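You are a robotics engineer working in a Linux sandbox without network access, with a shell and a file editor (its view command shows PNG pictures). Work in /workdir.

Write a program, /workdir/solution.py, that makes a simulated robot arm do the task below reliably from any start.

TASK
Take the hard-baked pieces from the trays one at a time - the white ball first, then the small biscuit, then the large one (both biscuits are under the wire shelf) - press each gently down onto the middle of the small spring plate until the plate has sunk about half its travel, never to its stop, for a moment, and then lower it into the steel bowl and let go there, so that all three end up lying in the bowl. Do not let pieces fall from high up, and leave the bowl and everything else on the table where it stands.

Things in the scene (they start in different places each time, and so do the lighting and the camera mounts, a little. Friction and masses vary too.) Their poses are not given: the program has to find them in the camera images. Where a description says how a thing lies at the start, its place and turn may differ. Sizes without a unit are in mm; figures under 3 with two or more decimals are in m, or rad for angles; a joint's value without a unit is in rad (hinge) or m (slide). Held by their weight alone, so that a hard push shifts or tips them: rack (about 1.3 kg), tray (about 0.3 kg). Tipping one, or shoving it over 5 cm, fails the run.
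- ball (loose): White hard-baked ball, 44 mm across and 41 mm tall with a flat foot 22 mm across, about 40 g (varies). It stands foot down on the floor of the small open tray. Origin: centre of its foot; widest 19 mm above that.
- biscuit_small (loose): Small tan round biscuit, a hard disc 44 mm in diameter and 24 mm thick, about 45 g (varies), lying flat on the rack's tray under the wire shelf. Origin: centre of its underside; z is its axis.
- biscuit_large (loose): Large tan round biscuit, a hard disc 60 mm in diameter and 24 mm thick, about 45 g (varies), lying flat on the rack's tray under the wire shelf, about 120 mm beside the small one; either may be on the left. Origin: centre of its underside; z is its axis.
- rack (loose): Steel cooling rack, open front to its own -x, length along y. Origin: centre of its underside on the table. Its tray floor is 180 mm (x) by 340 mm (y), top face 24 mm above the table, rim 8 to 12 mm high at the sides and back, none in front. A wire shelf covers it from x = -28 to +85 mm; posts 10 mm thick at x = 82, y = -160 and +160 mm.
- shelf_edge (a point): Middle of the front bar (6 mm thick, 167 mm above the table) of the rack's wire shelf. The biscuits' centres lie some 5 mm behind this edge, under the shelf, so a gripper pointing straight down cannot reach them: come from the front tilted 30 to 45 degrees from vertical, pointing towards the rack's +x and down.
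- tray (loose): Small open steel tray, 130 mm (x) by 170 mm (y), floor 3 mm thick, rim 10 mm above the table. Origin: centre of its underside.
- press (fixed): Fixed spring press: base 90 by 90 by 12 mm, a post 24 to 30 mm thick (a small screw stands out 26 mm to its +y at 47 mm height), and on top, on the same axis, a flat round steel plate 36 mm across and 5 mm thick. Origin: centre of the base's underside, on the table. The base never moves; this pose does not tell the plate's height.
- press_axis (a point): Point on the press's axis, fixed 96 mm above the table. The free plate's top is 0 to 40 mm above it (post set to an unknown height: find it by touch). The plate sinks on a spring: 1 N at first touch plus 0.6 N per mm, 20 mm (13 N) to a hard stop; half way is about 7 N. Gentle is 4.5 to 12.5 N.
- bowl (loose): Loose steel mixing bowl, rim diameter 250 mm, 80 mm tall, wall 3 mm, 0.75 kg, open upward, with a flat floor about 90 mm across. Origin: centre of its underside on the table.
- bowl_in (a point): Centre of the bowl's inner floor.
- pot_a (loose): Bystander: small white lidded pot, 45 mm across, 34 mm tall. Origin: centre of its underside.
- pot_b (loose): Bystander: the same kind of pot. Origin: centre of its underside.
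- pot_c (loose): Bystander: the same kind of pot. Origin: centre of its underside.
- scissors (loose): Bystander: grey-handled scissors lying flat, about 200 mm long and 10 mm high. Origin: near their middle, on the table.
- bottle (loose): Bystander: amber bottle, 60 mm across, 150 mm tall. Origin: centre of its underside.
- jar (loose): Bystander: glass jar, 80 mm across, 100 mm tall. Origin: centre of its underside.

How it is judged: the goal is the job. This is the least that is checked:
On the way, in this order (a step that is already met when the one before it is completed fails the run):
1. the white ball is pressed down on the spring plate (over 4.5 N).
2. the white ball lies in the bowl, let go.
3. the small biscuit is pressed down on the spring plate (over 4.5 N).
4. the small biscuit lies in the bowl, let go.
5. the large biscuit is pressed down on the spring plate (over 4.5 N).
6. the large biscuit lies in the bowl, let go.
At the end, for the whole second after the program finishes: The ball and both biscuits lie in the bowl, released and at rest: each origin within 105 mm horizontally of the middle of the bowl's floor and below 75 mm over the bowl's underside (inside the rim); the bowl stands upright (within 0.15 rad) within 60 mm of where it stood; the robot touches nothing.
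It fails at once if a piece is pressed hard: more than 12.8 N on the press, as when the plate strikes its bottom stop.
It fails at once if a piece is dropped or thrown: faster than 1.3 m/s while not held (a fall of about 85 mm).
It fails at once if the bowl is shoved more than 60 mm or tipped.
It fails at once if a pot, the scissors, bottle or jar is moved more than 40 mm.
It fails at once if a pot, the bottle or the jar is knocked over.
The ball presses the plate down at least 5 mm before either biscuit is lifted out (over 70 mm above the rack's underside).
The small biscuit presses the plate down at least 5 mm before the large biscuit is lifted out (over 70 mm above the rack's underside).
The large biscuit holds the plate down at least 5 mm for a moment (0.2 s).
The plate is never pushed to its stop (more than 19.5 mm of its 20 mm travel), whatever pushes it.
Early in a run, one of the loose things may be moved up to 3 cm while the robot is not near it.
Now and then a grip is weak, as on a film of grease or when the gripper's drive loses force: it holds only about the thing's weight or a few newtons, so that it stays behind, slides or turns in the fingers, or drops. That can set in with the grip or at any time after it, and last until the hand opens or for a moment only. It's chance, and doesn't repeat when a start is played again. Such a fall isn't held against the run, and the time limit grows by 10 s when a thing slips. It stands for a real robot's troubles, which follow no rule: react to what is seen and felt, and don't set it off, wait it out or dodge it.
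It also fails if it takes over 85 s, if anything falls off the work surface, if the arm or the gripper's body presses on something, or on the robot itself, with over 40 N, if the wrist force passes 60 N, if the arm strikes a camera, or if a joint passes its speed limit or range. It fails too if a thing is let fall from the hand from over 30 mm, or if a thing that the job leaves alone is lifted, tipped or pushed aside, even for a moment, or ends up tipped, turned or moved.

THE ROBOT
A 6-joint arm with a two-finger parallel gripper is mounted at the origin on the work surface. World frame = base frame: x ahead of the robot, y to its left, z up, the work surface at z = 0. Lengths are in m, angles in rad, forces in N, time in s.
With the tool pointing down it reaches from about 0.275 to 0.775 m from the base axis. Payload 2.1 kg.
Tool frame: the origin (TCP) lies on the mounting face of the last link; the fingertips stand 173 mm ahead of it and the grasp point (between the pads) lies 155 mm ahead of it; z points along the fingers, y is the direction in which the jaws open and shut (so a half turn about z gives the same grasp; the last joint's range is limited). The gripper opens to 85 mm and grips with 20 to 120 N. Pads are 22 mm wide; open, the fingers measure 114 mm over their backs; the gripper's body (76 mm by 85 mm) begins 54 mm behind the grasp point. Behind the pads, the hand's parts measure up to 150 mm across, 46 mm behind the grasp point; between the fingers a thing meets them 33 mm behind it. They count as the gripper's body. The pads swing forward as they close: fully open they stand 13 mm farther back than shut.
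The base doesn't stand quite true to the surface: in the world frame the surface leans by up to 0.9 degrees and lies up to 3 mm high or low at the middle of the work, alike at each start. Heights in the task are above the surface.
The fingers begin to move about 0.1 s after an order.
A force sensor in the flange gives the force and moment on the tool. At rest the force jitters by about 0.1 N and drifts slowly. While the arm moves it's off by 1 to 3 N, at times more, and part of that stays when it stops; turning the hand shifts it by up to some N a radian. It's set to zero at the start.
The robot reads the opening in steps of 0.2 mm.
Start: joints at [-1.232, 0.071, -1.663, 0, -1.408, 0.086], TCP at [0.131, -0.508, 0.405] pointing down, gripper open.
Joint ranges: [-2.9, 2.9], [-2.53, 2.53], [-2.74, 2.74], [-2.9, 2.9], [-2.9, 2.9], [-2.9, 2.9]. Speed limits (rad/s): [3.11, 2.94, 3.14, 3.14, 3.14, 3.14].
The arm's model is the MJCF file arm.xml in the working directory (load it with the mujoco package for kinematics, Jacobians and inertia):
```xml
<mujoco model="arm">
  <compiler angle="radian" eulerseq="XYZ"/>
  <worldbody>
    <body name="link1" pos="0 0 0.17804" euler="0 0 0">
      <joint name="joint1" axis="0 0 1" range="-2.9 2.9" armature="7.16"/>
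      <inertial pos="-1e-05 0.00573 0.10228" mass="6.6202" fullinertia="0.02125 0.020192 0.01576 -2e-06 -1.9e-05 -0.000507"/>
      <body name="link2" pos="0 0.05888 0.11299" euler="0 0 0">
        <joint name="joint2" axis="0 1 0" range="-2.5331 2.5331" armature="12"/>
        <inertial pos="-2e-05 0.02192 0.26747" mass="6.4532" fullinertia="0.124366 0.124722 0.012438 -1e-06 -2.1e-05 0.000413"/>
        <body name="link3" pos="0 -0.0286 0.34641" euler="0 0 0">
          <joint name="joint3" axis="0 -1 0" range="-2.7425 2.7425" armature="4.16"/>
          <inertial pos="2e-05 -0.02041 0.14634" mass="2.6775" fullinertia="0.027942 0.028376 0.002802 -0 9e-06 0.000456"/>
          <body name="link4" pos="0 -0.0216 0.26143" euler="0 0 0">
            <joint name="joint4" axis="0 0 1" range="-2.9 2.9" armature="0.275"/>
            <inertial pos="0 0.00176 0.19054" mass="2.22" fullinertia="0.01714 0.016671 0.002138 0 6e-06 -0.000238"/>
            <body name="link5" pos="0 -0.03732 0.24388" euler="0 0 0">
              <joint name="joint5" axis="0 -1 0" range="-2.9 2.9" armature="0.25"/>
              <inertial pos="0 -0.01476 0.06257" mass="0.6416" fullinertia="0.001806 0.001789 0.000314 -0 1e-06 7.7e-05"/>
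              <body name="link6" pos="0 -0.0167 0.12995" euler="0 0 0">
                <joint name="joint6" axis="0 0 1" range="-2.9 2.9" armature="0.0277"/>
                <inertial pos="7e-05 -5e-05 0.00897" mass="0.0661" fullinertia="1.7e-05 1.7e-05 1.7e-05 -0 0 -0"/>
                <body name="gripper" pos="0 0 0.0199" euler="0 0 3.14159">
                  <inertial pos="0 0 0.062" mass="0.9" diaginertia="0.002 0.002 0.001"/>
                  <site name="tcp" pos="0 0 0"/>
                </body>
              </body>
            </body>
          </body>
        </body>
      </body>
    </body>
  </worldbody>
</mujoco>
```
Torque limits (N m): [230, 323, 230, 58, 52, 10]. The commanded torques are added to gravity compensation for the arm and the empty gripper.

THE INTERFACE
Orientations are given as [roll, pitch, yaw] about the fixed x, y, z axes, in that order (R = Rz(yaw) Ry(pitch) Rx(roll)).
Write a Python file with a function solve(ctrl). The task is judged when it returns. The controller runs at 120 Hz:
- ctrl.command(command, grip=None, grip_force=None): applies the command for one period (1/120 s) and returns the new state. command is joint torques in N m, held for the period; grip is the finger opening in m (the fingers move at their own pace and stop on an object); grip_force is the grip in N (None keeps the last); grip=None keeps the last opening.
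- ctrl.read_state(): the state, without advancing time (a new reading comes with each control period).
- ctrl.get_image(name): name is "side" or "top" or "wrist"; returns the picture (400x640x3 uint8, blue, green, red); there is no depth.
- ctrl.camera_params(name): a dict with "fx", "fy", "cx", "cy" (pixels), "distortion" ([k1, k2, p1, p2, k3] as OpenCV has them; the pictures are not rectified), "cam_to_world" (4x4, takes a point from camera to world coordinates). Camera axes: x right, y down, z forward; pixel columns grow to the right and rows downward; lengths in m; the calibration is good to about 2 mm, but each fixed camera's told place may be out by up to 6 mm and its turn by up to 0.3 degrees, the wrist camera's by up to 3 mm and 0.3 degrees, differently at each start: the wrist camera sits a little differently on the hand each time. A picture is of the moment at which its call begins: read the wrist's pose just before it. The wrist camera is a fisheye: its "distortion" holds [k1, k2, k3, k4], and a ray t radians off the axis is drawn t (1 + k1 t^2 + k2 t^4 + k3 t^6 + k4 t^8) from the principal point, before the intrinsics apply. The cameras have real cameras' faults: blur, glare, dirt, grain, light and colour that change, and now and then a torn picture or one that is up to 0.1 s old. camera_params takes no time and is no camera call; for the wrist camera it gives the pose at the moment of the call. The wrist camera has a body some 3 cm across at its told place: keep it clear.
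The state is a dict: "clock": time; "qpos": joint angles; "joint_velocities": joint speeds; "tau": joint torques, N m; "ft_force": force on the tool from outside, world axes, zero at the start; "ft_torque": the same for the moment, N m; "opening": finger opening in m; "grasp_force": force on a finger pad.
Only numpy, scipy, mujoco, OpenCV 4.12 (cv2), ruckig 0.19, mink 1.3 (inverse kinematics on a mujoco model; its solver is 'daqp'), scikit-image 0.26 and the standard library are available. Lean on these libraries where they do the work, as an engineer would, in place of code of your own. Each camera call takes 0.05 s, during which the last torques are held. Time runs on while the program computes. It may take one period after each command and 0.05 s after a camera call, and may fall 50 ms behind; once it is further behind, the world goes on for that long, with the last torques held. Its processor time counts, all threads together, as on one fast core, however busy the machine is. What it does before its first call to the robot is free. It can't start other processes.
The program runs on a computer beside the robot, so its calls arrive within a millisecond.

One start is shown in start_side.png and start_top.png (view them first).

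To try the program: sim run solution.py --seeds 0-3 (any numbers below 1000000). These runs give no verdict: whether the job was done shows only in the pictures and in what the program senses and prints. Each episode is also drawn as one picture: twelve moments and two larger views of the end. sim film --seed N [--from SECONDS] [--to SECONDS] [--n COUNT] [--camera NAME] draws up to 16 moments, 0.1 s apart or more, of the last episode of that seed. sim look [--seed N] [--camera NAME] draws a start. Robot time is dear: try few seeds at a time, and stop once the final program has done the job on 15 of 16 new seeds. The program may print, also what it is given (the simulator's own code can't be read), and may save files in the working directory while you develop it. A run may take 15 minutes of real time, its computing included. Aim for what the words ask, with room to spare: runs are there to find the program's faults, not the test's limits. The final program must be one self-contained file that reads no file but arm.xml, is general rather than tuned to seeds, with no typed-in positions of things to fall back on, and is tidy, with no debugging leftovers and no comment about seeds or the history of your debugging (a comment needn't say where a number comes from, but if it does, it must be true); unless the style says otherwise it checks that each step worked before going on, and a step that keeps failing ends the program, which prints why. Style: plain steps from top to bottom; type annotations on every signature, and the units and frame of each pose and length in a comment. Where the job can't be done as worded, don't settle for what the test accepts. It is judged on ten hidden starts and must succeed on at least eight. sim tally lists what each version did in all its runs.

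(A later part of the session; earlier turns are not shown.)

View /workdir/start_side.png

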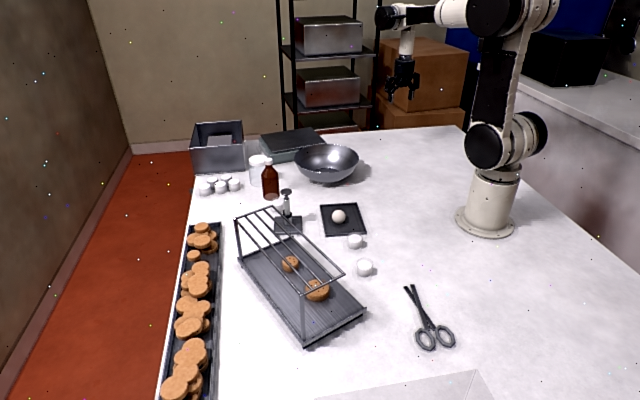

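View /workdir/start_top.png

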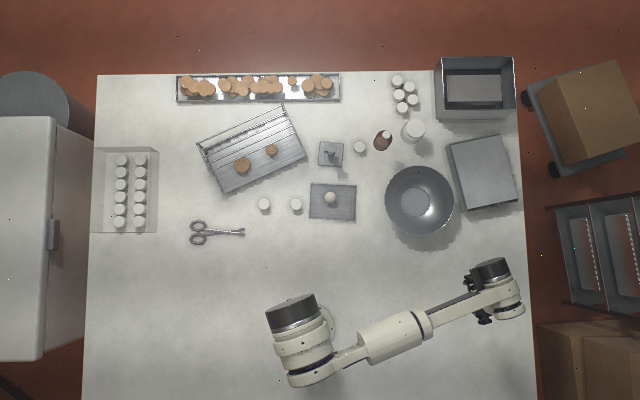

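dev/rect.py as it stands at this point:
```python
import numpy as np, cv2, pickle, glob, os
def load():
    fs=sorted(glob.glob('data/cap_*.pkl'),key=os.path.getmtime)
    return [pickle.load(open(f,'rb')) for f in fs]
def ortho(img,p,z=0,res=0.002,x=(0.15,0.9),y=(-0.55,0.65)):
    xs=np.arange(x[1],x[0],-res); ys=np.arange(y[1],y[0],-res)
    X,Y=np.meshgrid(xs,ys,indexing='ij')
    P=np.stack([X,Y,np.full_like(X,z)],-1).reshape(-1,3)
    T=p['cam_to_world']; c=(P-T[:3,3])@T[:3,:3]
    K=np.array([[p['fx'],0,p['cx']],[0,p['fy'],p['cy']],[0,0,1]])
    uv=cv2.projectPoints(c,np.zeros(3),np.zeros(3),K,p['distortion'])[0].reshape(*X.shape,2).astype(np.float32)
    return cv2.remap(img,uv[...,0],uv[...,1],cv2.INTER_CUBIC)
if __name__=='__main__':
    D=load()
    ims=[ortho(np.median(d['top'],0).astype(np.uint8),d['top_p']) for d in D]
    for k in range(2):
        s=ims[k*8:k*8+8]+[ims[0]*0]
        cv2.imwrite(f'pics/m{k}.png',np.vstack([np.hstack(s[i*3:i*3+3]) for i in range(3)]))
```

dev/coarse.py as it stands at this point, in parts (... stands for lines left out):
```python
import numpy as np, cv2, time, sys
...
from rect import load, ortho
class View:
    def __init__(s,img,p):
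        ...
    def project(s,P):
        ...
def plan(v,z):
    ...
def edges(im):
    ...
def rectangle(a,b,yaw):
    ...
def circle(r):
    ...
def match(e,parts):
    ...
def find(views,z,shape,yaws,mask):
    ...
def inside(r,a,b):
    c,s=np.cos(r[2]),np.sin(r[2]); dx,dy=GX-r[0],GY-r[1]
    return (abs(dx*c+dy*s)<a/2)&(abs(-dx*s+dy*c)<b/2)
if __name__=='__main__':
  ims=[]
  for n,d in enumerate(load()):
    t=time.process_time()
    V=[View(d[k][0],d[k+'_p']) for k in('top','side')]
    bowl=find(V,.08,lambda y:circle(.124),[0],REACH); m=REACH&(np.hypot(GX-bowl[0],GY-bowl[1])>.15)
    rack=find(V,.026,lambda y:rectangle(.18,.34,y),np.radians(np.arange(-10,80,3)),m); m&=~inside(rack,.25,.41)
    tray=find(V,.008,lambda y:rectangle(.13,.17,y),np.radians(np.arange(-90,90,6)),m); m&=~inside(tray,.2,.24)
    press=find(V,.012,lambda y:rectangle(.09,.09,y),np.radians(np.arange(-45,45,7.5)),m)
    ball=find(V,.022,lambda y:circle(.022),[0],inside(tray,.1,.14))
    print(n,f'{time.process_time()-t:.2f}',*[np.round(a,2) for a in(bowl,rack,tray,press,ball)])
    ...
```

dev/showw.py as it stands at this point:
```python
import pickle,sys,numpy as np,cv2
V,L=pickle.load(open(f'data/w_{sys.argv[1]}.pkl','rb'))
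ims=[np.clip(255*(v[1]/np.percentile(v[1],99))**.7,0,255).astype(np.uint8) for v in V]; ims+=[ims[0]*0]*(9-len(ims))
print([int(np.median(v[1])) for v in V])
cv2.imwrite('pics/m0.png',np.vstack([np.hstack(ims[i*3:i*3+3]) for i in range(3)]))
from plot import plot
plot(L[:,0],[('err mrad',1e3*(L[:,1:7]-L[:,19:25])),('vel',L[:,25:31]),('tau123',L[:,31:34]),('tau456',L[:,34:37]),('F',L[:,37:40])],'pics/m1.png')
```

```bash
cd /workdir; cat > solution.py <<'E'
"""Press the ball and the two biscuits on the spring plate, one by one, and lay them in the bowl.

Lengths are in m, angles in rad, forces in N and times in s. Positions are in the world (base)
frame unless marked "hand frame": the tool's axes with the origin at the grasp point.
"""
from collections import deque
from collections.abc import Callable, Iterator
from dataclasses import dataclass, field, replace
from typing import Any

import cv2
import mink
import mujoco
import numpy as np
import ruckig
from scipy.interpolate import CubicSpline
from scipy.spatial.transform import Rotation

Array = np.ndarray

# The arm.
PERIOD = 1 / 120
BANDWIDTH = 28.0                                              # of the joint servo, rad/s
FRICTION = np.array([1.7, 3.6, 2.2, 0.55, 0.4, 0.09])         # dry friction fed forward, N m
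DAMPING = np.array([1.0, 1.0, 1.5, 0.2, 0.2, 0.14])           # viscous friction, N m s/rad
JOINT_SPEED = np.array([1.6, 1.6, 1.6, 2.0, 2.0, 2.3])        # rad/s
JOINT_ACCELERATION = np.array([4.0, 4.0, 4.0, 8.0, 8.0, 10.0])  # rad/s^2
JOINT_MARGIN = 0.08                                           # kept from the ends of each range
REACH = (0.25, 0.80)                                          # from the base axis
HEADINGS = np.radians(np.arange(14, 300, 12))  # less the bearing: those the last joint allows
USUAL_HEADING = HEADINGS[2]

# The hand.
GRASP_POINT = 0.155                            # ahead of the TCP
FULL_OPENING = 0.085
PAD_HALF_WIDTH = 0.011
CAMERA = np.array([0.074, -0.019, -0.125])     # hand frame
GRIP_FORCE = 50.0

# The things; heights are above the table.
RACK_FLOOR, SHELF_HEIGHT, TRAY_FLOOR, PRESS_BASE = 0.024, 0.167, 0.003, 0.012
PLATE_RADIUS, PLATE_LOWEST, PLATE_HIGHEST = 0.018, 0.096, 0.136
PLATE_PRELOAD, PLATE_RATE = 1.0, 600.0         # N, N/m
BOWL_FLOOR_RADIUS, BOWL_RADIUS, BOWL_FLOOR, BOWL_HEIGHT = 0.048, 0.124, 0.003, 0.080

# The job.
TRAVEL_HEIGHT = 0.22                           # world z of the grasp point between places
TOUCH_SPEED, TOUCH_FORCE, BUMP_FORCE = 0.022, 2.5, 9.0
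PRESS_DEPTH, PRESS_FORCE = 0.010, 7.0
SLIP = 0.005                                   # a piece that has moved this far in the hand
SEEN = 0.45                                    # least score of an outline that is really there
TRIES = 4
UP = np.array([0.0, 0.0, 1.0])


class Setback(Exception):
    """A step did not work; the piece in question can be tried again."""


# ---------------------------------------------------------------- geometry

def turn(yaw: float, pitch: float = 0.0) -> Array:
    """Rz(yaw) Ry(pitch)."""
    return Rotation.from_euler("ZY", [yaw, pitch]).as_matrix()


def bearing(point: Array) -> float:
    return float(np.arctan2(point[1], point[0]))


def ring(radius: float, z: float, count: int) -> Array:
    """Points anticlockwise round the z axis."""
    angle = np.linspace(0, 2 * np.pi, count, endpoint=False)
    return np.c_[radius * np.cos(angle), radius * np.sin(angle), np.full(count, z)]


def grid(half_sizes: tuple[float, float, float], step: float) -> Array:
    """Points filling a box round the origin."""
    axes = [step * np.arange(-round(half / step), round(half / step) + 1) for half in half_sizes]
    return np.stack(np.meshgrid(*axes, indexing="ij"), -1).reshape(-1, 3)


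@dataclass(frozen=True)
class Pose:
    """A pose of the hand with level jaws. The camera is on the side opposite to the heading."""
    point: Array      # the grasp point, world
    heading: float    # the way the fingers lean, about world z from world x
    tilt: float       # of the fingers, from straight down

    @property
    def rotation(self) -> Array:
        return turn(self.heading, np.pi - self.tilt)

    def shifted(self, offset: Array) -> "Pose":
        return replace(self, point=self.point + offset)

    def backed(self, distance: float) -> "Pose":
        """Drawn back along the fingers."""
        return self.shifted(-distance * self.rotation[:, 2])

    def withdrawn(self) -> "Pose":
        """Drawn back along the fingers up to travel height."""
        return self.backed((TRAVEL_HEIGHT - self.point[2]) / np.cos(self.tilt))

    def raised(self) -> "Pose":
        """Straight above, at travel height."""
        return self.shifted((TRAVEL_HEIGHT - self.point[2]) * UP)


def fingertip(opening: float) -> float:
    """How far the fingertips stand ahead of the grasp point; the pads swing on an arc."""
    return 0.018 - 0.013 * (opening / FULL_OPENING) ** 2.5


def fingertip_drop(opening: float, tilt: float) -> float:
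    """How far the lowest corner of the pads lies under the grasp point."""
    return fingertip(opening) * np.cos(tilt) + PAD_HALF_WIDTH * np.sin(tilt)


def hand_boxes(opening: float) -> Array:
    """The fingers, linkage, body and camera as (low corner, high corner), hand frame."""
    inner, outer, tip = opening / 2, opening / 2 + 0.015, fingertip(opening)
    return np.array([
        [[-0.012, inner, -0.04], [0.012, outer, tip]],
        [[-0.012, -outer, -0.04], [0.012, -inner, tip]],
        [[-0.019, -0.075, -0.09], [0.019, 0.075, -0.033]],
        [[-0.038, -0.043, -0.30], [0.038, 0.043, -0.054]],
        [CAMERA - 0.018, CAMERA + 0.018],
    ])


def clearance(pose: Pose, opening: float, obstacles: Array) -> float:
    """The gap between the hand and the nearest obstacle (rows of world x, y, z and radius)."""
    points = ((obstacles[:, :3] - pose.point) @ pose.rotation)[:, None]
    boxes = hand_boxes(opening)
    outside = np.maximum(np.maximum(boxes[:, 0] - points, points - boxes[:, 1]), 0)
    gaps = np.sqrt(np.einsum("nbk,nbk->nb", outside, outside).min(1))
    return float((gaps - obstacles[:, 3]).min())


# ---------------------------------------------------------------- the arm

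class Arm:
    """Joint servo, hand moves and the gripper."""

    def __init__(self, ctrl: Any) -> None:
        self.ctrl = ctrl
        self.model = mujoco.MjModel.from_xml_path("arm.xml")
        self.model.opt.gravity[:] = 0                      # the robot compensates gravity itself
        self.data = mujoco.MjData(self.model)
        self.configuration = mink.Configuration(self.model)
        self.task = mink.FrameTask("tcp", "site", 1.0, 0.3, lm_damping=0.05)
        self.state = ctrl.read_state()
        self.joints = np.array(self.state["qpos"])         # where the servo is told to be
        self.integral = np.zeros(6)
        self.grip = FULL_OPENING
        self.forces = deque([self.state["ft_force"]], maxlen=18)
        point, rotation = self.hand_at(self.joints)
        heading = bearing(point) + (bearing(-rotation[:, 0]) - bearing(point)) % (2 * np.pi)
        self.pose = self.home = Pose(point, heading, 0.0)  # where the hand is told to be

    def hand_at(self, joints: Array) -> tuple[Array, Array]:
        """The grasp point and the tool's rotation, world."""
        self.data.qpos[:] = joints
        mujoco.mj_kinematics(self.model, self.data)
        rotation = self.data.site("tcp").xmat.reshape(3, 3).copy()
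        return self.data.site("tcp").xpos + GRASP_POINT * rotation[:, 2], rotation

    def solve_joints(self, pose: Pose, guess: Array) -> Array | None:
        rotation = pose.rotation
        self.task.set_target(mink.SE3.from_rotation_and_translation(
            mink.SO3.from_matrix(rotation), pose.point - GRASP_POINT * rotation[:, 2]))
        self.configuration.update(guess)
        for _ in range(20):
            change = mink.solve_ik(self.configuration, [self.task], 1.0, "daqp", 1e-6, limits=[])
            self.configuration.integrate_inplace(change, 1.0)
            if np.abs(change).max() < 2e-3:
                joints = self.configuration.q
                inside = np.all(np.abs(joints) < self.model.jnt_range[:, 1] - JOINT_MARGIN)
                return joints if inside else None
        return None

    @staticmethod
    def between(start: Pose, end: Pose, share: float) -> Pose:
        """A pose on the way, which curves round the base as the arm does."""
        a, b = (np.array([np.hypot(*p.point[:2]), bearing(p.point), p.point[2], p.heading, p.tilt])
                for p in (start, end))
        radius, angle, z, heading, tilt = a + share * (b - a)
        return Pose(np.array([radius * np.cos(angle), radius * np.sin(angle), z]), heading, tilt)

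    def path(self, start: Pose, joints: Array, end: Pose) -> Array | None:
        """Evenly spaced joint positions from start to end, or None if the arm can't follow."""
        turning = max(abs(end.heading - start.heading), 2 * abs(end.tilt - start.tilt))
        count = 3 + int(max(np.linalg.norm(end.point - start.point) / 0.04, turning / 0.2))
        path = [joints]
        for share in np.linspace(0, 1, count)[1:]:
            path.append(self.solve_joints(self.between(start, end, share), path[-1]))
            if path[-1] is None or np.abs(path[-1] - path[-2]).max() > 0.5:
                return None
        return np.array(path)

    def can_follow(self, poses: list[Pose]) -> bool:
        pose, joints = self.pose, self.joints
        for goal in poses:
            path = self.path(pose, joints, goal)
            if path is None:
                return False
            pose, joints = goal, path[-1]
        return True

    def send(self, acceleration: Array, speed: Array) -> None:
        """One period of the torque that gives this joint acceleration at this speed."""
        self.data.qpos[:], self.data.qvel[:] = self.state["qpos"], speed
        self.data.qacc[:] = acceleration + self.integral
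        mujoco.mj_inverse(self.model, self.data)
        torque = self.data.qfrc_inverse + FRICTION * np.tanh(speed / 0.005) + DAMPING * speed
        self.state = self.ctrl.command(torque, self.grip, GRIP_FORCE)
        self.forces.append(self.state["ft_force"])

    def servo(self, joints: Array, speed: Array, acceleration: Array) -> None:
        self.joints, self.state = joints, self.ctrl.read_state()
        error = joints - self.state["qpos"]
        self.integral += 5 * BANDWIDTH ** 2 * PERIOD * error
        self.send(acceleration + BANDWIDTH ** 2 * error
                  + 1.8 * BANDWIDTH * (speed - self.state["joint_velocities"]), speed)

    def wait(self, duration: float) -> None:
        """Stand still, and leave a steady torque on for whatever computing follows."""
        for _ in range(round(duration / PERIOD)):
            self.servo(self.joints, np.zeros(6), np.zeros(6))
        self.send(np.zeros(6), np.zeros(6))

    def force(self, periods: int) -> Array:
        """The force on the tool, world axes, averaged over the last periods."""
        return np.mean(list(self.forces)[-periods:], axis=0)

    def move(self, goal: Pose, speed: float = 0.6, stop: Callable[[], bool] | None = None) -> bool:
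        """Move the hand to the goal. Returns whether `stop` ended the move early."""
        start, path = self.pose, self.path(self.pose, self.joints, goal)
        if path is None:
            raise Setback(f"the arm can't reach {goal.point.round(3)}")
        shares = np.linspace(0, 1, len(path))
        spline = CubicSpline(shares, path)
        rates = np.abs(spline(shares, 1)).max(0) + 1e-6
        length = np.linalg.norm(goal.point - start.point) + 1e-6
        acceleration = min((JOINT_ACCELERATION / rates).min(), 1.6 / length, 200.0)
        order, now = ruckig.InputParameter(1), ruckig.OutputParameter(1)
        order.current_position, order.target_position = [0.0], [1.0]
        order.max_velocity = [min((JOINT_SPEED / rates).min(), speed / length, 20.0)]
        order.max_acceleration, order.max_jerk = [acceleration], [12 * acceleration]
        generator, stopped, result = ruckig.Ruckig(1, PERIOD), False, ruckig.Result.Working
        while result == ruckig.Result.Working:
            if stop and not stopped and stop():
                stopped = True
                order.control_interface = ruckig.ControlInterface.Velocity
                order.max_acceleration, order.max_jerk = [3 * acceleration], [200 * acceleration]
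            result = generator.update(order, now)
            now.pass_to_input(order)
            share, rate = now.new_position[0], now.new_velocity[0]
            self.servo(spline(share), spline(share, 1) * rate,
                       spline(share, 2) * rate ** 2 + spline(share, 1) * now.new_acceleration[0])
        self.pose = self.between(start, goal, now.new_position[0])
        self.wait(PERIOD)
        return stopped

    def approach(self, goal: Pose, speed: float = 0.3) -> None:
        """Move in among the things, giving up if the hand meets one."""
        free = self.force(6)
        if self.move(goal, speed, lambda: np.linalg.norm(self.force(3) - free) > BUMP_FORCE):
            raise Setback("the hand met something on its way in")

    def touch_down(self, distance: float) -> bool:
        """Sink slowly until something is felt, at most this far. Returns whether it was."""
        self.wait(0.12)
        free = self.force(12)[2]
        return self.move(self.pose.shifted(-distance * UP), TOUCH_SPEED,
                         lambda: self.force(3)[2] - free > TOUCH_FORCE)

    def set_fingers(self, opening: float) -> None:
        """Open or close, and wait until the fingers stand."""
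        self.grip = min(opening, FULL_OPENING)
        self.wait(0.15)
        for _ in range(20):
            before = self.state["opening"]
            self.wait(0.06)
            if abs(self.state["opening"] - before) < 0.0005:
                return


# ---------------------------------------------------------------- seeing

@dataclass(frozen=True)
class Shape:
    """A model to match with pictures, about its own origin, in world axes."""
    points: Array
    tangents: Array | None = None   # of a wire at its points; None for a convex solid's surface
    warmth: float = 0.0             # weight of its being yellower than what surrounds it

    def turned(self, rotation: Array) -> "Shape":
        tangents = None if self.tangents is None else self.tangents @ rotation.T
        return Shape(self.points @ rotation.T, tangents, self.warmth)

    def __add__(self, other: "Shape") -> "Shape":
        return Shape(np.r_[self.points, other.points], np.r_[self.tangents, other.tangents])


def circle(radius: float, z: float, count: int = 32, warmth: float = 0.0) -> Shape:
    return Shape(ring(radius, z, count), np.cross(UP, ring(1.0, 0.0, count)), warmth)


def bar(start: Array, end: Array, count: int) -> Shape:
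    direction = np.subtract(end, start) / np.linalg.norm(np.subtract(end, start))
    return Shape(np.linspace(start, end, count + 2)[1:-1], np.tile(direction, (count, 1)))


def rectangle(x: float, y: float, z: float, count: int = 8) -> Shape:
    a, b, c, d = np.array([[x, y, 0], [-x, y, 0], [-x, -y, 0], [x, -y, 0]]) / 2 + z * UP
    return bar(a, b, count) + bar(b, c, count) + bar(c, d, count) + bar(d, a, count)


RACK_SHAPE = rectangle(0.180, 0.340, RACK_FLOOR + 0.002)
SHELF_EDGE = np.array([[-0.028, -0.165, SHELF_HEIGHT], [-0.028, 0.165, SHELF_HEIGHT]])
TRAY_SHAPE = rectangle(0.130, 0.170, 0.008)
PRESS_SHAPE = rectangle(0.090, 0.090, PRESS_BASE)
BOWL_SHAPE = circle(BOWL_RADIUS, BOWL_HEIGHT, 48)


def features(log_image: Array, blur: float) -> Array:
    """Per pixel: the edge's direction as a doubled angle, then the slope of yellowness.

    Both level off with contrast, so that a match counts alike in any light.
    """
    smooth = cv2.GaussianBlur(log_image, (0, 0), 0.8)
    blue, green, red = cv2.split(smooth)
    grey, warm = (blue + green + red) / 3, cv2.GaussianBlur(red - blue, (0, 0), 1.0)
    gx, gy, wx, wy = (cv2.Sobel(layer, -1, dx, 1 - dx, scale=1 / 8)
                      for layer in (grey, warm) for dx in (1, 0))
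    power, warm_size = gx * gx + gy * gy + 0.015 ** 2, np.sqrt(wx * wx + wy * wy + 0.02 ** 2)
    layers = [(gx * gx - gy * gy) / power, 2 * gx * gy / power, wx / warm_size, wy / warm_size]
    return cv2.GaussianBlur(cv2.merge(layers), (0, 0), blur)


def feature_weights(normals: Array, warmth: float) -> Array:
    """What the features look like on an outline with these outward normals (column, row)."""
    x, y = (normals / (np.linalg.norm(normals, axis=1, keepdims=True) + 1e-9)).T
    return np.c_[x * x - y * y, 2 * x * y, -warmth * x, -warmth * y] / (1 + warmth) / len(x)


class View:
    """One picture with its calibration."""

    def __init__(self, arm: Arm, name: str) -> None:
        arm.wait(0.15)                                     # a picture may be 0.1 s old
        self.params = arm.ctrl.camera_params(name)
        self.fisheye = name == "wrist"
        self.hand, self.hand_rotation = arm.hand_at(arm.state["qpos"])
        picture = arm.ctrl.get_image(name).astype(np.float32)
        self.log_image = cv2.log(picture + float(0.1 * np.median(picture[::8, ::8]) + 2))
        self.features = features(self.log_image, 1.0)
        if self.fisheye:
            for box in hand_boxes(arm.state["opening"])[:2]:
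                self.hide(self.hand + np.array(np.meshgrid(*box.T)).reshape(3, -1).T
                          @ self.hand_rotation.T)

    def project(self, points: Array) -> Array:
        """World points to pixels (column, row)."""
        pose, k = np.asarray(self.params["cam_to_world"]), self.params["distortion"]
        x, y, z = np.moveaxis((points - pose[:3, 3]) @ pose[:3, :3], -1, 0).astype(np.float32)
        if self.fisheye:
            radius = np.hypot(x, y) + 1e-9
            angle = np.arctan2(radius, z)
            scale = angle * np.polyval(np.float32([*k[::-1], 1]), angle * angle) / radius
            u, v = x * scale, y * scale
        else:
            x, y = x / z, y / z
            r2 = np.minimum(x * x + y * y, 1.5)
            scale = np.polyval(np.float32([k[4], k[1], k[0], 1]), r2)
            u = x * scale + 2 * k[2] * x * y + k[3] * (r2 + 2 * x * x)
            v = y * scale + 2 * k[3] * x * y + k[2] * (r2 + 2 * y * y)
        return np.stack([u * self.params["fx"] + self.params["cx"],
                         v * self.params["fy"] + self.params["cy"]], -1).astype(np.float32)

    def hide(self, points: Array) -> None:
        """Leave the convex hull of these world points out of all matches."""
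        hull = cv2.convexHull(self.project(points)).round().astype(np.int32)
        cv2.fillConvexPoly(self.features, hull, (0, 0, 0, 0))

    def outline(self, shape: Shape, origin: Array) -> tuple[Array, Array]:
        """The points of the shape that show as edges from here, and their feature weights."""
        points, tangents = shape.points, shape.tangents
        if tangents is None:
            pixels = self.project(origin + points)
            hull = cv2.convexHull(pixels, returnPoints=False).ravel()
            hull = np.r_[hull, hull[0]]
            arc = np.r_[0, np.linalg.norm(np.diff(pixels[hull], axis=0), axis=1).cumsum()]
            even = np.linspace(0, arc[-1], 36, endpoint=False)
            points = np.stack([np.interp(even, arc, axis) for axis in points[hull].T], -1)
            tangents = np.roll(points, -1, 0) - np.roll(points, 1, 0)
        along = self.project(origin + points + 0.01 * tangents) - self.project(origin + points)
        return points, feature_weights(np.c_[along[:, 1], -along[:, 0]], shape.warmth)

    def scores(self, shape: Shape, origins: Array) -> Array:
        """How well the shape fits, from 0 to 1, at each of these nearby origins."""
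        points, weights = self.outline(shape, origins.mean(0))
        samples = cv2.remap(self.features, self.project(origins[:, None] + points), None,
                            cv2.INTER_LINEAR)
        return samples.reshape(len(origins), -1) @ weights.ravel()


def best_fit(views: list[View], shapes: list[Shape], origins: Array) -> tuple[float, int, Array]:
    """The score, the shape's index and the origin that fit the views best."""
    scores = np.array([np.mean([view.scores(shape, origins) for view in views], 0)
                       for shape in shapes])
    index, spot = np.unravel_index(scores.argmax(), scores.shape)
    return float(scores[index, spot]), int(index), origins[spot]


def locate(views: list[View], shapes: list[Shape], near: Array,
           span: float) -> tuple[float, int, Array]:
    """Search a level square round `near`, first coarsely and then finely."""
    _, _, rough = best_fit(views, shapes, near + grid((span, span, 0), 0.003))
    return best_fit(views, shapes, rough + grid((0.003, 0.003, 0), 0.0006))


class Plan:
    """The fixed cameras' pictures laid out on the table, to search all of it at once."""
    CELL = 0.004

    def __init__(self, arm: Arm) -> None:
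        self.views = [View(arm, "top"), View(arm, "side")]
        x, y = np.meshgrid(np.arange(0, REACH[1] + 0.1, self.CELL),
                           np.arange(-REACH[1], REACH[1], self.CELL))
        self.cells = np.dstack([x, y, np.zeros_like(x)])   # world, on the table
        self.in_reach = (np.hypot(x, y) > REACH[0]) & (np.hypot(x, y) < REACH[1])

    def layers(self, view: View, z: float) -> tuple[Array, ...]:
        laid_out = cv2.remap(view.log_image, view.project(self.cells + z * UP), None,
                             cv2.INTER_LINEAR, borderMode=cv2.BORDER_REPLICATE)
        return cv2.split(features(laid_out, 0.7))

    def match(self, layers: tuple[Array, ...], shape: Shape) -> Array:
        """The score of a flat shape at every cell; all four quarters of it have to show."""
        weights = feature_weights(np.cross(shape.tangents, UP)[:, :2], shape.warmth)
        shifts = np.round(shape.points[:, :2] / self.CELL).astype(int)
        border, (rows, columns) = int(np.abs(shifts).max()), layers[0].shape
        padded = [np.pad(layer, border) for layer in layers[:4 if shape.warmth else 2]]
        total = np.zeros((rows, columns), np.float32)
        for quarter in np.array_split(np.arange(len(shifts)), 4):
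            part = np.zeros_like(total)
            for (column, row), weight in zip(shifts[quarter] + border, weights[quarter]):
                for layer, factor in zip(padded, weight):
                    cv2.scaleAdd(layer[row:row + rows, column:column + columns], factor, part, part)
            total += np.sqrt(np.maximum(4 * part + 0.1, 0))
        return (total / 4) ** 2 - 0.1

    def score_maps(self, shapes: list[Shape]) -> Array:
        """One map for each flat shape. The side camera may disagree by a cell or two."""
        top, side = (self.layers(view, shapes[0].points[0, 2]) for view in self.views)
        slack = np.ones((5, 5), np.uint8)
        return np.array([self.match(top, shape) + cv2.dilate(self.match(side, shape), slack)
                         for shape in shapes]) / 2

    def peaks(self, maps: Array, allowed: Array) -> Iterator[tuple[float, int, Array]]:
        """The score, the map's index and the place of each separate match, best first."""
        best = np.where(allowed & self.in_reach, maps.max(0), -1)
        while best.max() > -1:
            cell = np.unravel_index(best.argmax(), best.shape)
            yield float(best[cell]), int(maps[:, cell[0], cell[1]].argmax()), self.cells[cell]
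            best[np.linalg.norm(self.cells - self.cells[cell], axis=-1) < 0.04] = -1


# ---------------------------------------------------------------- the scene

@dataclass
class Piece:
    name: str
    diameter: float
    height: float
    is_ball: bool = False
    centre: Array = field(default_factory=lambda: np.zeros(3))    # where it last lay, world
    in_hand: Array = field(default_factory=lambda: np.zeros(3))   # its centre, hand frame
    level_tilt: float = 0.0           # the hand's tilt at which the held piece is level
    pressed: bool = False
    in_bowl: bool = False

    @property
    def radius(self) -> float:
        return self.diameter / 2

    @property
    def waist(self) -> float:
        """The height of its centre above its underside."""
        return self.height - self.radius if self.is_ball else self.height / 2

    @property
    def warmth(self) -> float:
        return 0.5 if self.is_ball else 2.0

    @property
    def shape(self) -> Shape:
        """Its surface, standing level, about its centre."""
        if self.is_ball:
            rings = [ring(self.radius * np.cos(a), self.radius * np.sin(a), 48)
                     for a in np.linspace(-np.arcsin(self.waist / self.radius), 1.5, 20)]
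        else:
            rings = [ring(self.radius, z, 48) for z in (-self.waist, self.waist)]
        return Shape(np.vstack(rings), None, self.warmth)

    def depth(self, tilt: float) -> float:
        """How far its lowest point lies under its centre when it is held at this tilt."""
        slant = abs(tilt - self.level_tilt)
        return self.waist if self.is_ball else self.waist * np.cos(slant) + self.radius * np.sin(slant)

    def held_at(self, centre: Array, heading: float, tilt: float) -> Pose:
        """The pose of the hand that brings the held piece's centre to this world point."""
        pose = Pose(centre, heading, tilt)
        return pose.shifted(-pose.rotation @ self.in_hand)


@dataclass
class Frame:
    """Where a thing stands: its origin on the table, world, and its turn about z."""
    origin: Array
    yaw: float = 0.0

    def to_world(self, points: Array) -> Array:
        return self.origin + points @ turn(self.yaw).T

    def covers(self, points: Array, x: float, y: float) -> Array:
        """Which world points lie over an x by y rectangle centred here."""
        local = np.abs((points - self.origin) @ turn(self.yaw))
        return (local[..., 0] < x / 2) & (local[..., 1] < y / 2)

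    def distance(self, points: Array) -> Array:
        return np.linalg.norm((points - self.origin)[..., :2], axis=-1)


def bowl_wall(radius: Array) -> Array:
    """The rough height of the bowl's inside at a distance from its axis."""
    share = np.clip((radius - BOWL_FLOOR_RADIUS) / (BOWL_RADIUS - BOWL_FLOOR_RADIUS), 0, 1)
    return BOWL_FLOOR + (BOWL_HEIGHT - BOWL_FLOOR) * (0.4 * share + 0.6 * share ** 2)


@dataclass
class Scene:
    bowl: Frame
    rack: Frame
    tray: Frame
    press: Frame
    pieces: list[Piece]
    bystanders: list[tuple[Array, float, float]]   # origin (world), radius, height
    plate_top: float = PLATE_HIGHEST               # world z of the free plate
    plate_felt: bool = False

    def support(self, points: Array) -> Array:
        """The height of what a piece would lie on at these world points."""
        radius = self.bowl.distance(points)
        return np.select(
            [self.rack.covers(points, 0.18, 0.34), radius < 0.09,
             self.tray.covers(points, 0.13, 0.17), self.press.covers(points, 0.09, 0.09)],
            [RACK_FLOOR, bowl_wall(radius), TRAY_FLOOR, PRESS_BASE], 0.0)

    def obstacles(self, near: Array, ignored: Piece, with_plate: bool = True) -> Array:
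        """Balls (world x, y, z, radius) filling what stands within the hand's length of `near`."""
        shelf = grid((0.056, 0.165, 0), 0.014) + [0.028, 0, SHELF_HEIGHT]
        posts = [grid((0, 0, 0.08), 0.01) + [0.082, y, 0.085] for y in (-0.16, 0.16)]
        rim = rectangle(0.18, 0.34, RACK_FLOOR + 0.008, 24).points
        bowl = [ring(r, bowl_wall(r), 48) for r in np.linspace(0.08, BOWL_RADIUS, 6)]
        parts = [(self.rack.to_world(np.vstack([shelf, *posts, rim[rim[:, 0] > -0.089]])), 0.004),
                 (self.tray.to_world(rectangle(0.13, 0.17, 0.0, 16).points), 0.003),
                 (self.bowl.to_world(np.vstack(bowl)), 0.002)]
        if with_plate:
            post = np.linspace(0, self.plate_top - PLATE_RADIUS, 10)[:, None] * UP
            parts += [(self.press.to_world(post), 0.022),
                      (self.press.to_world(rectangle(0.09, 0.09, 0.006).points), 0.006)]
        standing = [(p.centre - p.waist * UP, p.radius, p.height)
                    for p in self.pieces if p is not ignored]
        for origin, radius, height in self.bystanders + standing:
            levels = np.linspace(0.005, height - 0.005, int(height / 0.015) + 1)
            parts.append((origin + np.vstack([ring(radius - 0.005, z, 16) for z in levels]), 0.005))
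        balls = np.vstack([np.c_[points, np.full(len(points), size)] for points, size in parts])
        return balls[np.linalg.norm(balls[:, :2] - near[:2], axis=1) < 0.25]


def choose(arm: Arm, routes: list[list[Pose]], opening: float, obstacles: Array) -> list[Pose]:
    """The first route, from above down to a place, that the arm can follow with room to spare."""
    gaps: dict[int, float] = {}
    for margin in (0.020, 0.015, 0.010, 0.005, 0.001):
        for index, route in enumerate(routes):
            if index not in gaps:
                gaps[index] = clearance(route[-1], opening, obstacles)
                for share in (0.85, 0.7, 0.5):
                    if gaps[index] > 0:
                        pose = arm.between(route[0], route[-1], share)
                        gaps[index] = min(gaps[index], clearance(pose, opening, obstacles))
            if gaps[index] >= margin:
                if arm.can_follow(route):
                    return route
                gaps[index] = -1.0
    raise Setback(f"there is no room for the hand at {routes[0][-1].point.round(3)}")


def headings_at(point: Array) -> Array:
    """The headings to try at a world point, the most comfortable first."""
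    return bearing(point) + HEADINGS[np.argsort(np.abs(HEADINGS - USUAL_HEADING + 0.01))]


def line_up(arm: Arm, pose: Pose) -> None:
    """Go to a pose at travel height unless the hand is all but there."""
    if (np.linalg.norm(pose.point - arm.pose.point) > 0.02
            or abs(pose.heading - arm.pose.heading) + abs(pose.tilt - arm.pose.tilt) > 0.05):
        arm.move(pose)


# ---------------------------------------------------------------- the steps

def survey(arm: Arm) -> tuple[Scene, list[Frame]]:
    """Find everything roughly with the fixed cameras; also returns likely places of the press."""
    plan = Plan(arm)
    cells = plan.cells

    def find(shape: Shape, yaws: Array, allowed: Array) -> Iterator[Frame]:
        maps = plan.score_maps([shape.turned(turn(yaw)) for yaw in yaws])
        return (Frame(place, yaws[index]) for _, index, place in plan.peaks(maps, allowed))

    bowl = next(find(BOWL_SHAPE, np.zeros(1), plan.in_reach))
    free = bowl.distance(cells) > 0.14
    rack = next(find(RACK_SHAPE, np.radians(np.arange(-90, 90, 5)), free))
    rack.yaw += np.pi * round((bearing(rack.origin) - rack.yaw) / np.pi)    # open to the robot
    free &= ~rack.covers(cells, 0.23, 0.39)
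    tray = next(find(TRAY_SHAPE, np.radians(np.arange(-90, 90, 7.5)), free))
    free &= ~tray.covers(cells, 0.16, 0.20)
    matches = find(PRESS_SHAPE, np.radians(np.arange(0, 90, 9)), free)
    presses = [next(matches) for _ in range(TRIES)]

    pieces = [Piece("white ball", 0.044, 0.041, is_ball=True),
              Piece("small biscuit", 0.044, 0.024), Piece("large biscuit", 0.060, 0.024)]
    scene = Scene(bowl, rack, tray, presses[0], pieces, [])
    unclaimed = rack.covers(cells, 0.15, 0.31)
    for piece in reversed(pieces):
        floor = TRAY_FLOOR if piece.is_ball else RACK_FLOOR
        allowed = tray.covers(cells, 0.10, 0.14) if piece.is_ball else unclaimed
        disc = circle(piece.radius, floor + piece.waist, warmth=piece.warmth)
        spot = next(find(disc, np.zeros(1), allowed))
        piece.centre = spot.origin + (floor + piece.waist) * UP
        unclaimed &= spot.distance(cells) > 0.05
    return scene, presses


def measure_press(arm: Arm, scene: Scene, likely: list[Frame]) -> None:
    """Look at the press from above and from aslant, for its axis and the plate's rough height."""
    yaws = np.radians(np.arange(-12, 13, 3))
    heights = np.arange(PLATE_LOWEST - 0.004, PLATE_HIGHEST + 0.005, 0.002)
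    for guess in likely:
        views = []
        for back in (0.12, 0.0):                # the camera's distance from the axis
            spot = guess.origin - back * turn(bearing(guess.origin))[:, 0] + TRAVEL_HEIGHT * UP
            pose = Pose(spot, bearing(guess.origin) + USUAL_HEADING, 0.0)
            arm.move(pose.shifted(-pose.rotation @ (CAMERA * [0.5, 1, 0])), speed=1.0)
            views.append(View(arm, "wrist"))
        bases = [PRESS_SHAPE.turned(turn(guess.yaw + yaw)) for yaw in yaws]
        _, index, origin = locate(views, bases, guess.origin, 0.024)
        _, _, origin = best_fit(views, [bases[index]], origin + grid((0.003, 0.003, 0.008), 0.001))
        whole = [bases[index] + circle(PLATE_RADIUS, height - 0.001) for height in heights]
        score, level, origin = best_fit(views, whole, origin + grid((0.003, 0.003, 0), 0.0006))
        if score > SEEN * 0.7:
            scene.press = Frame(origin * [1, 1, 0], guess.yaw + yaws[index])
            scene.plate_top = origin[2] + heights[level]
            return
    raise Setback("the press can't be found")


def measure_rack(scene: Scene, view: View) -> None:
    yaws = scene.rack.yaw + np.radians(np.arange(-9, 10, 1.5))
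    model = RACK_SHAPE + bar(*SHELF_EDGE, 10)
    shapes = [model.turned(turn(yaw)) for yaw in yaws]
    score, index, origin = locate([view], shapes, scene.rack.origin, 0.039)
    if score > SEEN * 0.7:
        scene.rack = Frame(origin, yaws[index])


def measure_bowl(scene: Scene, view: View) -> None:
    model = BOWL_SHAPE + circle(BOWL_FLOOR_RADIUS, BOWL_FLOOR, 24)
    score, _, origin = locate([view], [model], scene.bowl.origin, 0.045)
    if score > SEEN * 0.5:
        scene.bowl = Frame(origin)


def measure_piece(piece: Piece, views: list[View], span: float) -> bool:
    """Correct where the piece lies. Returns whether it was seen."""
    score, _, centre = locate(views, [piece.shape], piece.centre, span)
    if score > SEEN:
        piece.centre = centre
    return score > SEEN


def check_grip(arm: Arm, piece: Piece) -> None:
    if abs(arm.state["opening"] - piece.diameter) > 0.006:
        raise Setback(f"the {piece.name} is not between the fingers")


def measure_in_hand(arm: Arm, piece: Piece, view: View) -> float:
    """Correct how the piece sits in the hand. Returns how far it has moved since last time."""
    check_grip(arm, piece)
    slants = [0.0] if piece.is_ball else np.radians(np.arange(-36, 37, 6))
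    tilts = piece.level_tilt + np.array(slants)
    shapes = [piece.shape.turned(turn(arm.pose.heading, tilt - arm.pose.tilt)) for tilt in tilts]
    rotation = view.hand_rotation
    centre = view.hand + rotation @ piece.in_hand
    _, index, centre = best_fit([view], shapes, centre + grid((0.02, 0, 0.02), 0.002) @ rotation.T)
    score, _, centre = best_fit([view], [shapes[index]],
                                centre + grid((0.002, 0.002, 0.003), 0.0005) @ rotation.T)
    if score < SEEN * 0.6:
        return 0.0
    before, piece.in_hand = piece.in_hand, (centre - view.hand) @ rotation
    turned = abs(slants[index]) > 0.2
    if turned:
        piece.level_tilt = tilts[index]
    return max(float(np.linalg.norm(piece.in_hand - before)), SLIP * 2 * turned)


def grasp_pose(piece: Piece, heading: float, tilt: float) -> Pose:
    """The pads' lowest corners close a little above the piece's underside."""
    gap = 0.006 if piece.is_ball else 0.004
    height = fingertip_drop(piece.diameter, tilt) + gap - piece.waist
    return Pose(piece.centre + height * UP, heading, tilt)


def close_on(arm: Arm, piece: Piece) -> None:
    arm.set_fingers(0.0)
    check_grip(arm, piece)
    piece.in_hand = (piece.centre - arm.pose.point) @ arm.pose.rotation * [1, 0, 1]
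    piece.level_tilt = arm.pose.tilt


def pick(arm: Arm, scene: Scene, piece: Piece) -> None:
    """Look at the piece, feel for what it lies on, grasp it and draw it out."""
    opening = arm.grip = min(piece.diameter + 0.026, FULL_OPENING)
    on_rack = bool(scene.rack.covers(piece.centre, 0.18, 0.34))
    tilts = np.radians([36, 40, 44] if on_rack else [0, 20, 40])

    def way_in() -> list[Pose]:
        headings = headings_at(piece.centre)
        if on_rack:
            headings = sorted(headings, key=lambda heading: abs(heading - scene.rack.yaw))[:7]
        poses = [grasp_pose(piece, heading, tilt) for tilt in tilts for heading in headings]
        return choose(arm, [[pose.withdrawn(), pose] for pose in poses], opening,
                      scene.obstacles(piece.centre, piece))

    arm.move(way_in()[0])
    views = [View(arm, "wrist")]
    if on_rack:
        measure_rack(scene, views[0])
    if not measure_piece(piece, views, 0.045):
        raise Setback(f"the {piece.name} is not where it was")
    above, grasp = way_in()
    line_up(arm, above)
    arm.approach(grasp.backed(0.075), speed=0.4)
    views.append(View(arm, "wrist"))
    if not measure_piece(piece, views[1:], 0.015):
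        raise Setback(f"the {piece.name} can't be made out from close by")

    heading, tilt = grasp.heading, grasp.tilt
    drop = fingertip_drop(opening, tilt)
    arm.approach(Pose(piece.centre + (drop - piece.waist + 0.010) * UP, heading, tilt))
    if not arm.touch_down(0.022):
        raise Setback(f"there is nothing under the {piece.name}")
    piece.centre = np.r_[piece.centre[:2], arm.pose.point[2] - drop + piece.waist]
    arm.move(grasp_pose(piece, heading, tilt))
    measure_piece(piece, views[1:], 0.009)
    grasp = grasp_pose(piece, heading, tilt)
    arm.move(grasp)
    close_on(arm, piece)

    measure_in_hand(arm, piece, View(arm, "wrist"))
    arm.move(grasp.backed(0.018), speed=0.1)
    if measure_in_hand(arm, piece, View(arm, "wrist")) > SLIP:
        arm.touch_down(0.018 * np.cos(tilt))
        raise Setback(f"the {piece.name} slid in the fingers")
    arm.move(grasp.withdrawn(), speed=0.4)


def push_plate(arm: Arm, scene: Scene, lowest: Pose) -> float:
    """Sink until the plate pushes back as it does half way down; returns the force at rest."""
    arm.wait(0.15)
    free = arm.force(18)[2]
    arm.move(lowest, TOUCH_SPEED, lambda: arm.force(6)[2] - free > PRESS_FORCE - 0.4)
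    arm.wait(0.3)
    return float(arm.force(18)[2] - free)


def press(arm: Arm, scene: Scene, piece: Piece) -> None:
    """Press the held piece on the middle of the plate, taking a new grip there if it slides."""
    def on_plate(heading: float, tilt: float, top: float) -> Pose:
        return piece.held_at(scene.press.origin + (top + piece.depth(tilt)) * UP, heading, tilt)

    tilt = piece.level_tilt
    poses = [on_plate(heading, tilt, scene.plate_top - PRESS_DEPTH)
             for heading in headings_at(scene.press.origin)]
    above, _ = choose(arm, [[pose.raised(), pose] for pose in poses], piece.diameter,
                      scene.obstacles(scene.press.origin, piece, with_plate=False))
    heading = above.heading
    arm.move(above, speed=0.5)
    measure_in_hand(arm, piece, View(arm, "wrist"))

    for _ in range(TRIES):
        clear = scene.plate_top + 0.006 if scene.plate_felt else PLATE_HIGHEST + 0.010
        arm.approach(on_plate(heading, tilt, clear))
        force = push_plate(arm, scene, on_plate(heading, tilt, scene.plate_top - PRESS_DEPTH - 0.005))
        sunk = max(force - PLATE_PRELOAD, 0) / PLATE_RATE
        slid = measure_in_hand(arm, piece, View(arm, "wrist")) > SLIP
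        piece.pressed |= force > PRESS_FORCE - 1.2
        print("press", force, slid, scene.plate_top, arm.pose.point[2] - on_plate(heading, tilt, -sunk).point[2])
        if slid:
            arm.move(arm.pose.shifted(sunk * UP), speed=0.05)      # the free plate carries it
            piece.centre = arm.pose.point + arm.pose.rotation @ piece.in_hand
            arm.set_fingers(piece.diameter + 0.016)
            arm.move(grasp_pose(piece, heading, tilt), speed=0.1)
            close_on(arm, piece)
            measure_in_hand(arm, piece, View(arm, "wrist"))
        elif force > TOUCH_FORCE:
            scene.plate_top = arm.pose.point[2] - on_plate(heading, tilt, -sunk).point[2]
            scene.plate_felt = True
        else:
            scene.plate_top = max(scene.plate_top - 0.012, PLATE_LOWEST - 0.008)
        if piece.pressed:
            arm.move(arm.pose.raised(), speed=0.4)
            return
    raise Setback(f"the {piece.name} does not press the plate down")


def spots_in_bowl(scene: Scene, piece: Piece) -> Array:
    """Free places (world) on the bowl's floor: next to the other pieces, to leave room for more."""
    spots = scene.bowl.origin + ring(0.033, 0.0, 18) @ turn(bearing(scene.bowl.origin)).T
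    others = [other for other in scene.pieces if other.in_bowl]
    if not others:
        return spots
    gaps = np.min([Frame(other.centre).distance(spots) - other.radius - piece.radius
                   for other in others], axis=0)
    wanted = 0.012 if len(others) == 1 else 0.1
    order = np.argsort(np.abs(gaps - wanted) + (gaps < 0.005))
    return spots[order[:6 if len(others) == 1 else 3]]


def place(arm: Arm, scene: Scene, piece: Piece) -> None:
    """Lower the held piece into the bowl until it is felt to rest, let go and look."""
    opening = piece.diameter + 0.010
    tilt = min(piece.level_tilt, np.radians(22))    # any more and the camera nears the rim
    height = (BOWL_FLOOR + 0.016 + piece.depth(tilt)) * UP

    def way_in() -> list[Pose]:
        poses = [piece.held_at(spot + height, heading, tilt)
                 for heading in headings_at(scene.bowl.origin)[:14]
                 for spot in spots_in_bowl(scene, piece)]
        return choose(arm, [[pose.raised(), pose] for pose in poses], opening,
                      scene.obstacles(scene.bowl.origin, piece))

    check_grip(arm, piece)
    arm.move(way_in()[0], speed=0.5)
    view = View(arm, "wrist")
    measure_in_hand(arm, piece, view)
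    view.hide(view.hand + view.hand_rotation @ piece.in_hand + piece.shape.points)
    measure_bowl(scene, view)
    above, low = way_in()
    line_up(arm, above)
    arm.approach(low)
    check_grip(arm, piece)
    felt = arm.touch_down(0.024)
    piece.centre = arm.pose.point + arm.pose.rotation @ piece.in_hand
    print("place", felt, piece.centre, piece.centre[2] - piece.depth(tilt), scene.bowl.distance(piece.centre))
    arm.set_fingers(opening)
    arm.move(arm.pose.raised(), speed=0.4)

    piece.centre = np.r_[piece.centre[:2], BOWL_FLOOR + piece.waist]
    view = View(arm, "wrist")
    if not measure_piece(piece, [view], 0.045):
        raise Setback(f"the {piece.name} is not seen in the bowl")
    piece.in_bowl = True
    for other in scene.pieces:
        if other.in_bowl and other is not piece:
            measure_piece(other, [view], 0.021)


def solve(ctrl: Any) -> None:
    cv2.setNumThreads(1)
    arm = Arm(ctrl)
    try:
        scene, likely_presses = survey(arm)
        measure_press(arm, scene, likely_presses)
        for piece in scene.pieces:
            pick(arm, scene, piece)
            press(arm, scene, piece)
            place(arm, scene, piece)
    except Setback as setback:
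        print(f"Stopped: {setback}")
E
cat > dev/off.py <<'E'
import sys,glob,pickle,time; sys.path[:0]=['.','dev']
import numpy as np, cv2, solution as S
from rect import ortho
np.set_printoptions(precision=3,suppress=True,linewidth=170)
cv2.setNumThreads(1)
class Fake:
    def __init__(s,d): s.d=d
    def read_state(s): return s.d['state']
    def command(s,*a): return s.d['state']
    def camera_params(s,n): return s.d[n+'_p']
    def get_image(s,n): return s.d[n][1]
pk=S.Plan.peaks; sc=[]
def peaks(self,m,a):
    g=pk(self,m,a); h=[next(g),next(g)]; sc.append(f'{h[0][0]:.2f}/{h[1][0]:.2f}'); yield from h; yield from g
S.Plan.peaks=peaks
ims=[]
for f in sorted(glob.glob('data/cap_*')):
    d=pickle.load(open(f,'rb')); arm=S.Arm(Fake(d)); t=time.process_time(); sc.clear()
    s,pr=S.survey(arm); print(f,f'{time.process_time()-t:.2f}',*sc)
    im=ortho(d['top'][0],d['top_p'],z=.02)
    P=[s.bowl.to_world(S.BOWL_SHAPE.points),s.rack.to_world(S.RACK_SHAPE.points),s.tray.to_world(S.TRAY_SHAPE.points),s.press.to_world(S.PRESS_SHAPE.points)]+[p.centre+S.ring(p.radius,0,12) for p in s.pieces]+[o+S.ring(r,0,12) for o,r,h in s.bystanders]
    for k,Q in enumerate(P):
      for x,y,_ in Q: cv2.circle(im,(int((.65-y)/.002),int((.9-x)/.002)),2,(0,0,255) if k<7 else (255,0,0),-1)
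    ims.append(cv2.resize(im,(450,281),interpolation=cv2.INTER_AREA))
cv2.imwrite('pics/m0.png',np.vstack([np.hstack(ims[i*4:i*4+4]) for i in range(4)]))
E
OMP_NUM_THREADS=1 python dev/off.py
```

View /workdir/pics/m0.png

```text
data/cap_54768.pkl 2.73 0.73/0.43 0.76/0.49 0.77/0.39 0.62/0.41 0.72/0.69 0.53/0.26 0.34/0.18
data/cap_57982.pkl 1.36 0.91/0.48 0.78/0.62 0.80/0.42 0.70/0.43 0.76/0.75 0.76/0.18 0.50/0.24
data/cap_59040.pkl 1.36 0.73/0.39 0.67/0.53 0.82/0.49 0.52/0.43 0.72/0.71 0.56/0.22 0.46/0.23
data/cap_64950.pkl 1.30 0.62/0.33 0.58/0.37 0.72/0.39 0.35/0.33 0.67/0.66 0.54/0.17 0.46/0.27
data/cap_65404.pkl 1.21 0.77/0.33 0.75/0.45 0.70/0.37 0.56/0.41 0.85/0.81 0.74/0.12 0.48/0.28
data/cap_67929.pkl 1.31 0.82/0.48 0.70/0.53 0.74/0.35 0.74/0.36 0.68/0.65 0.54/0.14 0.53/0.13
data/cap_68351.pkl 1.37 0.73/0.39 0.74/0.48 0.65/0.29 0.43/0.36 0.79/0.73 0.66/0.16 0.58/0.16
data/cap_69415.pkl 1.30 0.76/0.28 0.78/0.40 0.87/0.46 0.70/0.41 0.74/0.74 0.74/0.28 0.66/0.19
data/cap_75474.pkl 1.27 0.75/0.33 0.76/0.51 0.72/0.40 0.65/0.42 0.73/0.68 0.54/0.21 0.51/0.13
data/cap_77565.pkl 1.28 0.76/0.47 0.77/0.44 0.73/0.45 0.46/0.45 0.75/0.73 0.71/0.19 0.59/0.21
data/cap_82445.pkl 1.33 0.79/0.33 0.73/0.48 0.81/0.44 0.72/0.42 0.71/0.68 0.74/0.20 0.34/0.22
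data/cap_89135.pkl 1.17 0.67/0.33 0.69/0.47 0.81/0.37 0.53/0.36 0.72/0.70 0.72/0.15 0.54/0.25
data/cap_89932.pkl 1.17 0.73/0.42 0.73/0.57 0.77/0.33 0.67/0.43 0.76/0.71 0.69/0.18 0.62/0.21
data/cap_92273.pkl 1.17 0.73/0.41 0.72/0.45 0.76/0.34 0.66/0.41 0.72/0.69 0.76/0.18 0.49/0.24
data/cap_94795.pkl 1.11 0.83/0.39 0.77/0.59 0.82/0.40 0.71/0.38 0.79/0.76 0.75/0.13 0.70/0.14
data/cap_95097.pkl 0.97 0.79/0.40 0.73/0.53 0.80/0.42 0.53/0.41 0.78/0.72 0.71/0.19 0.58/0.35
```

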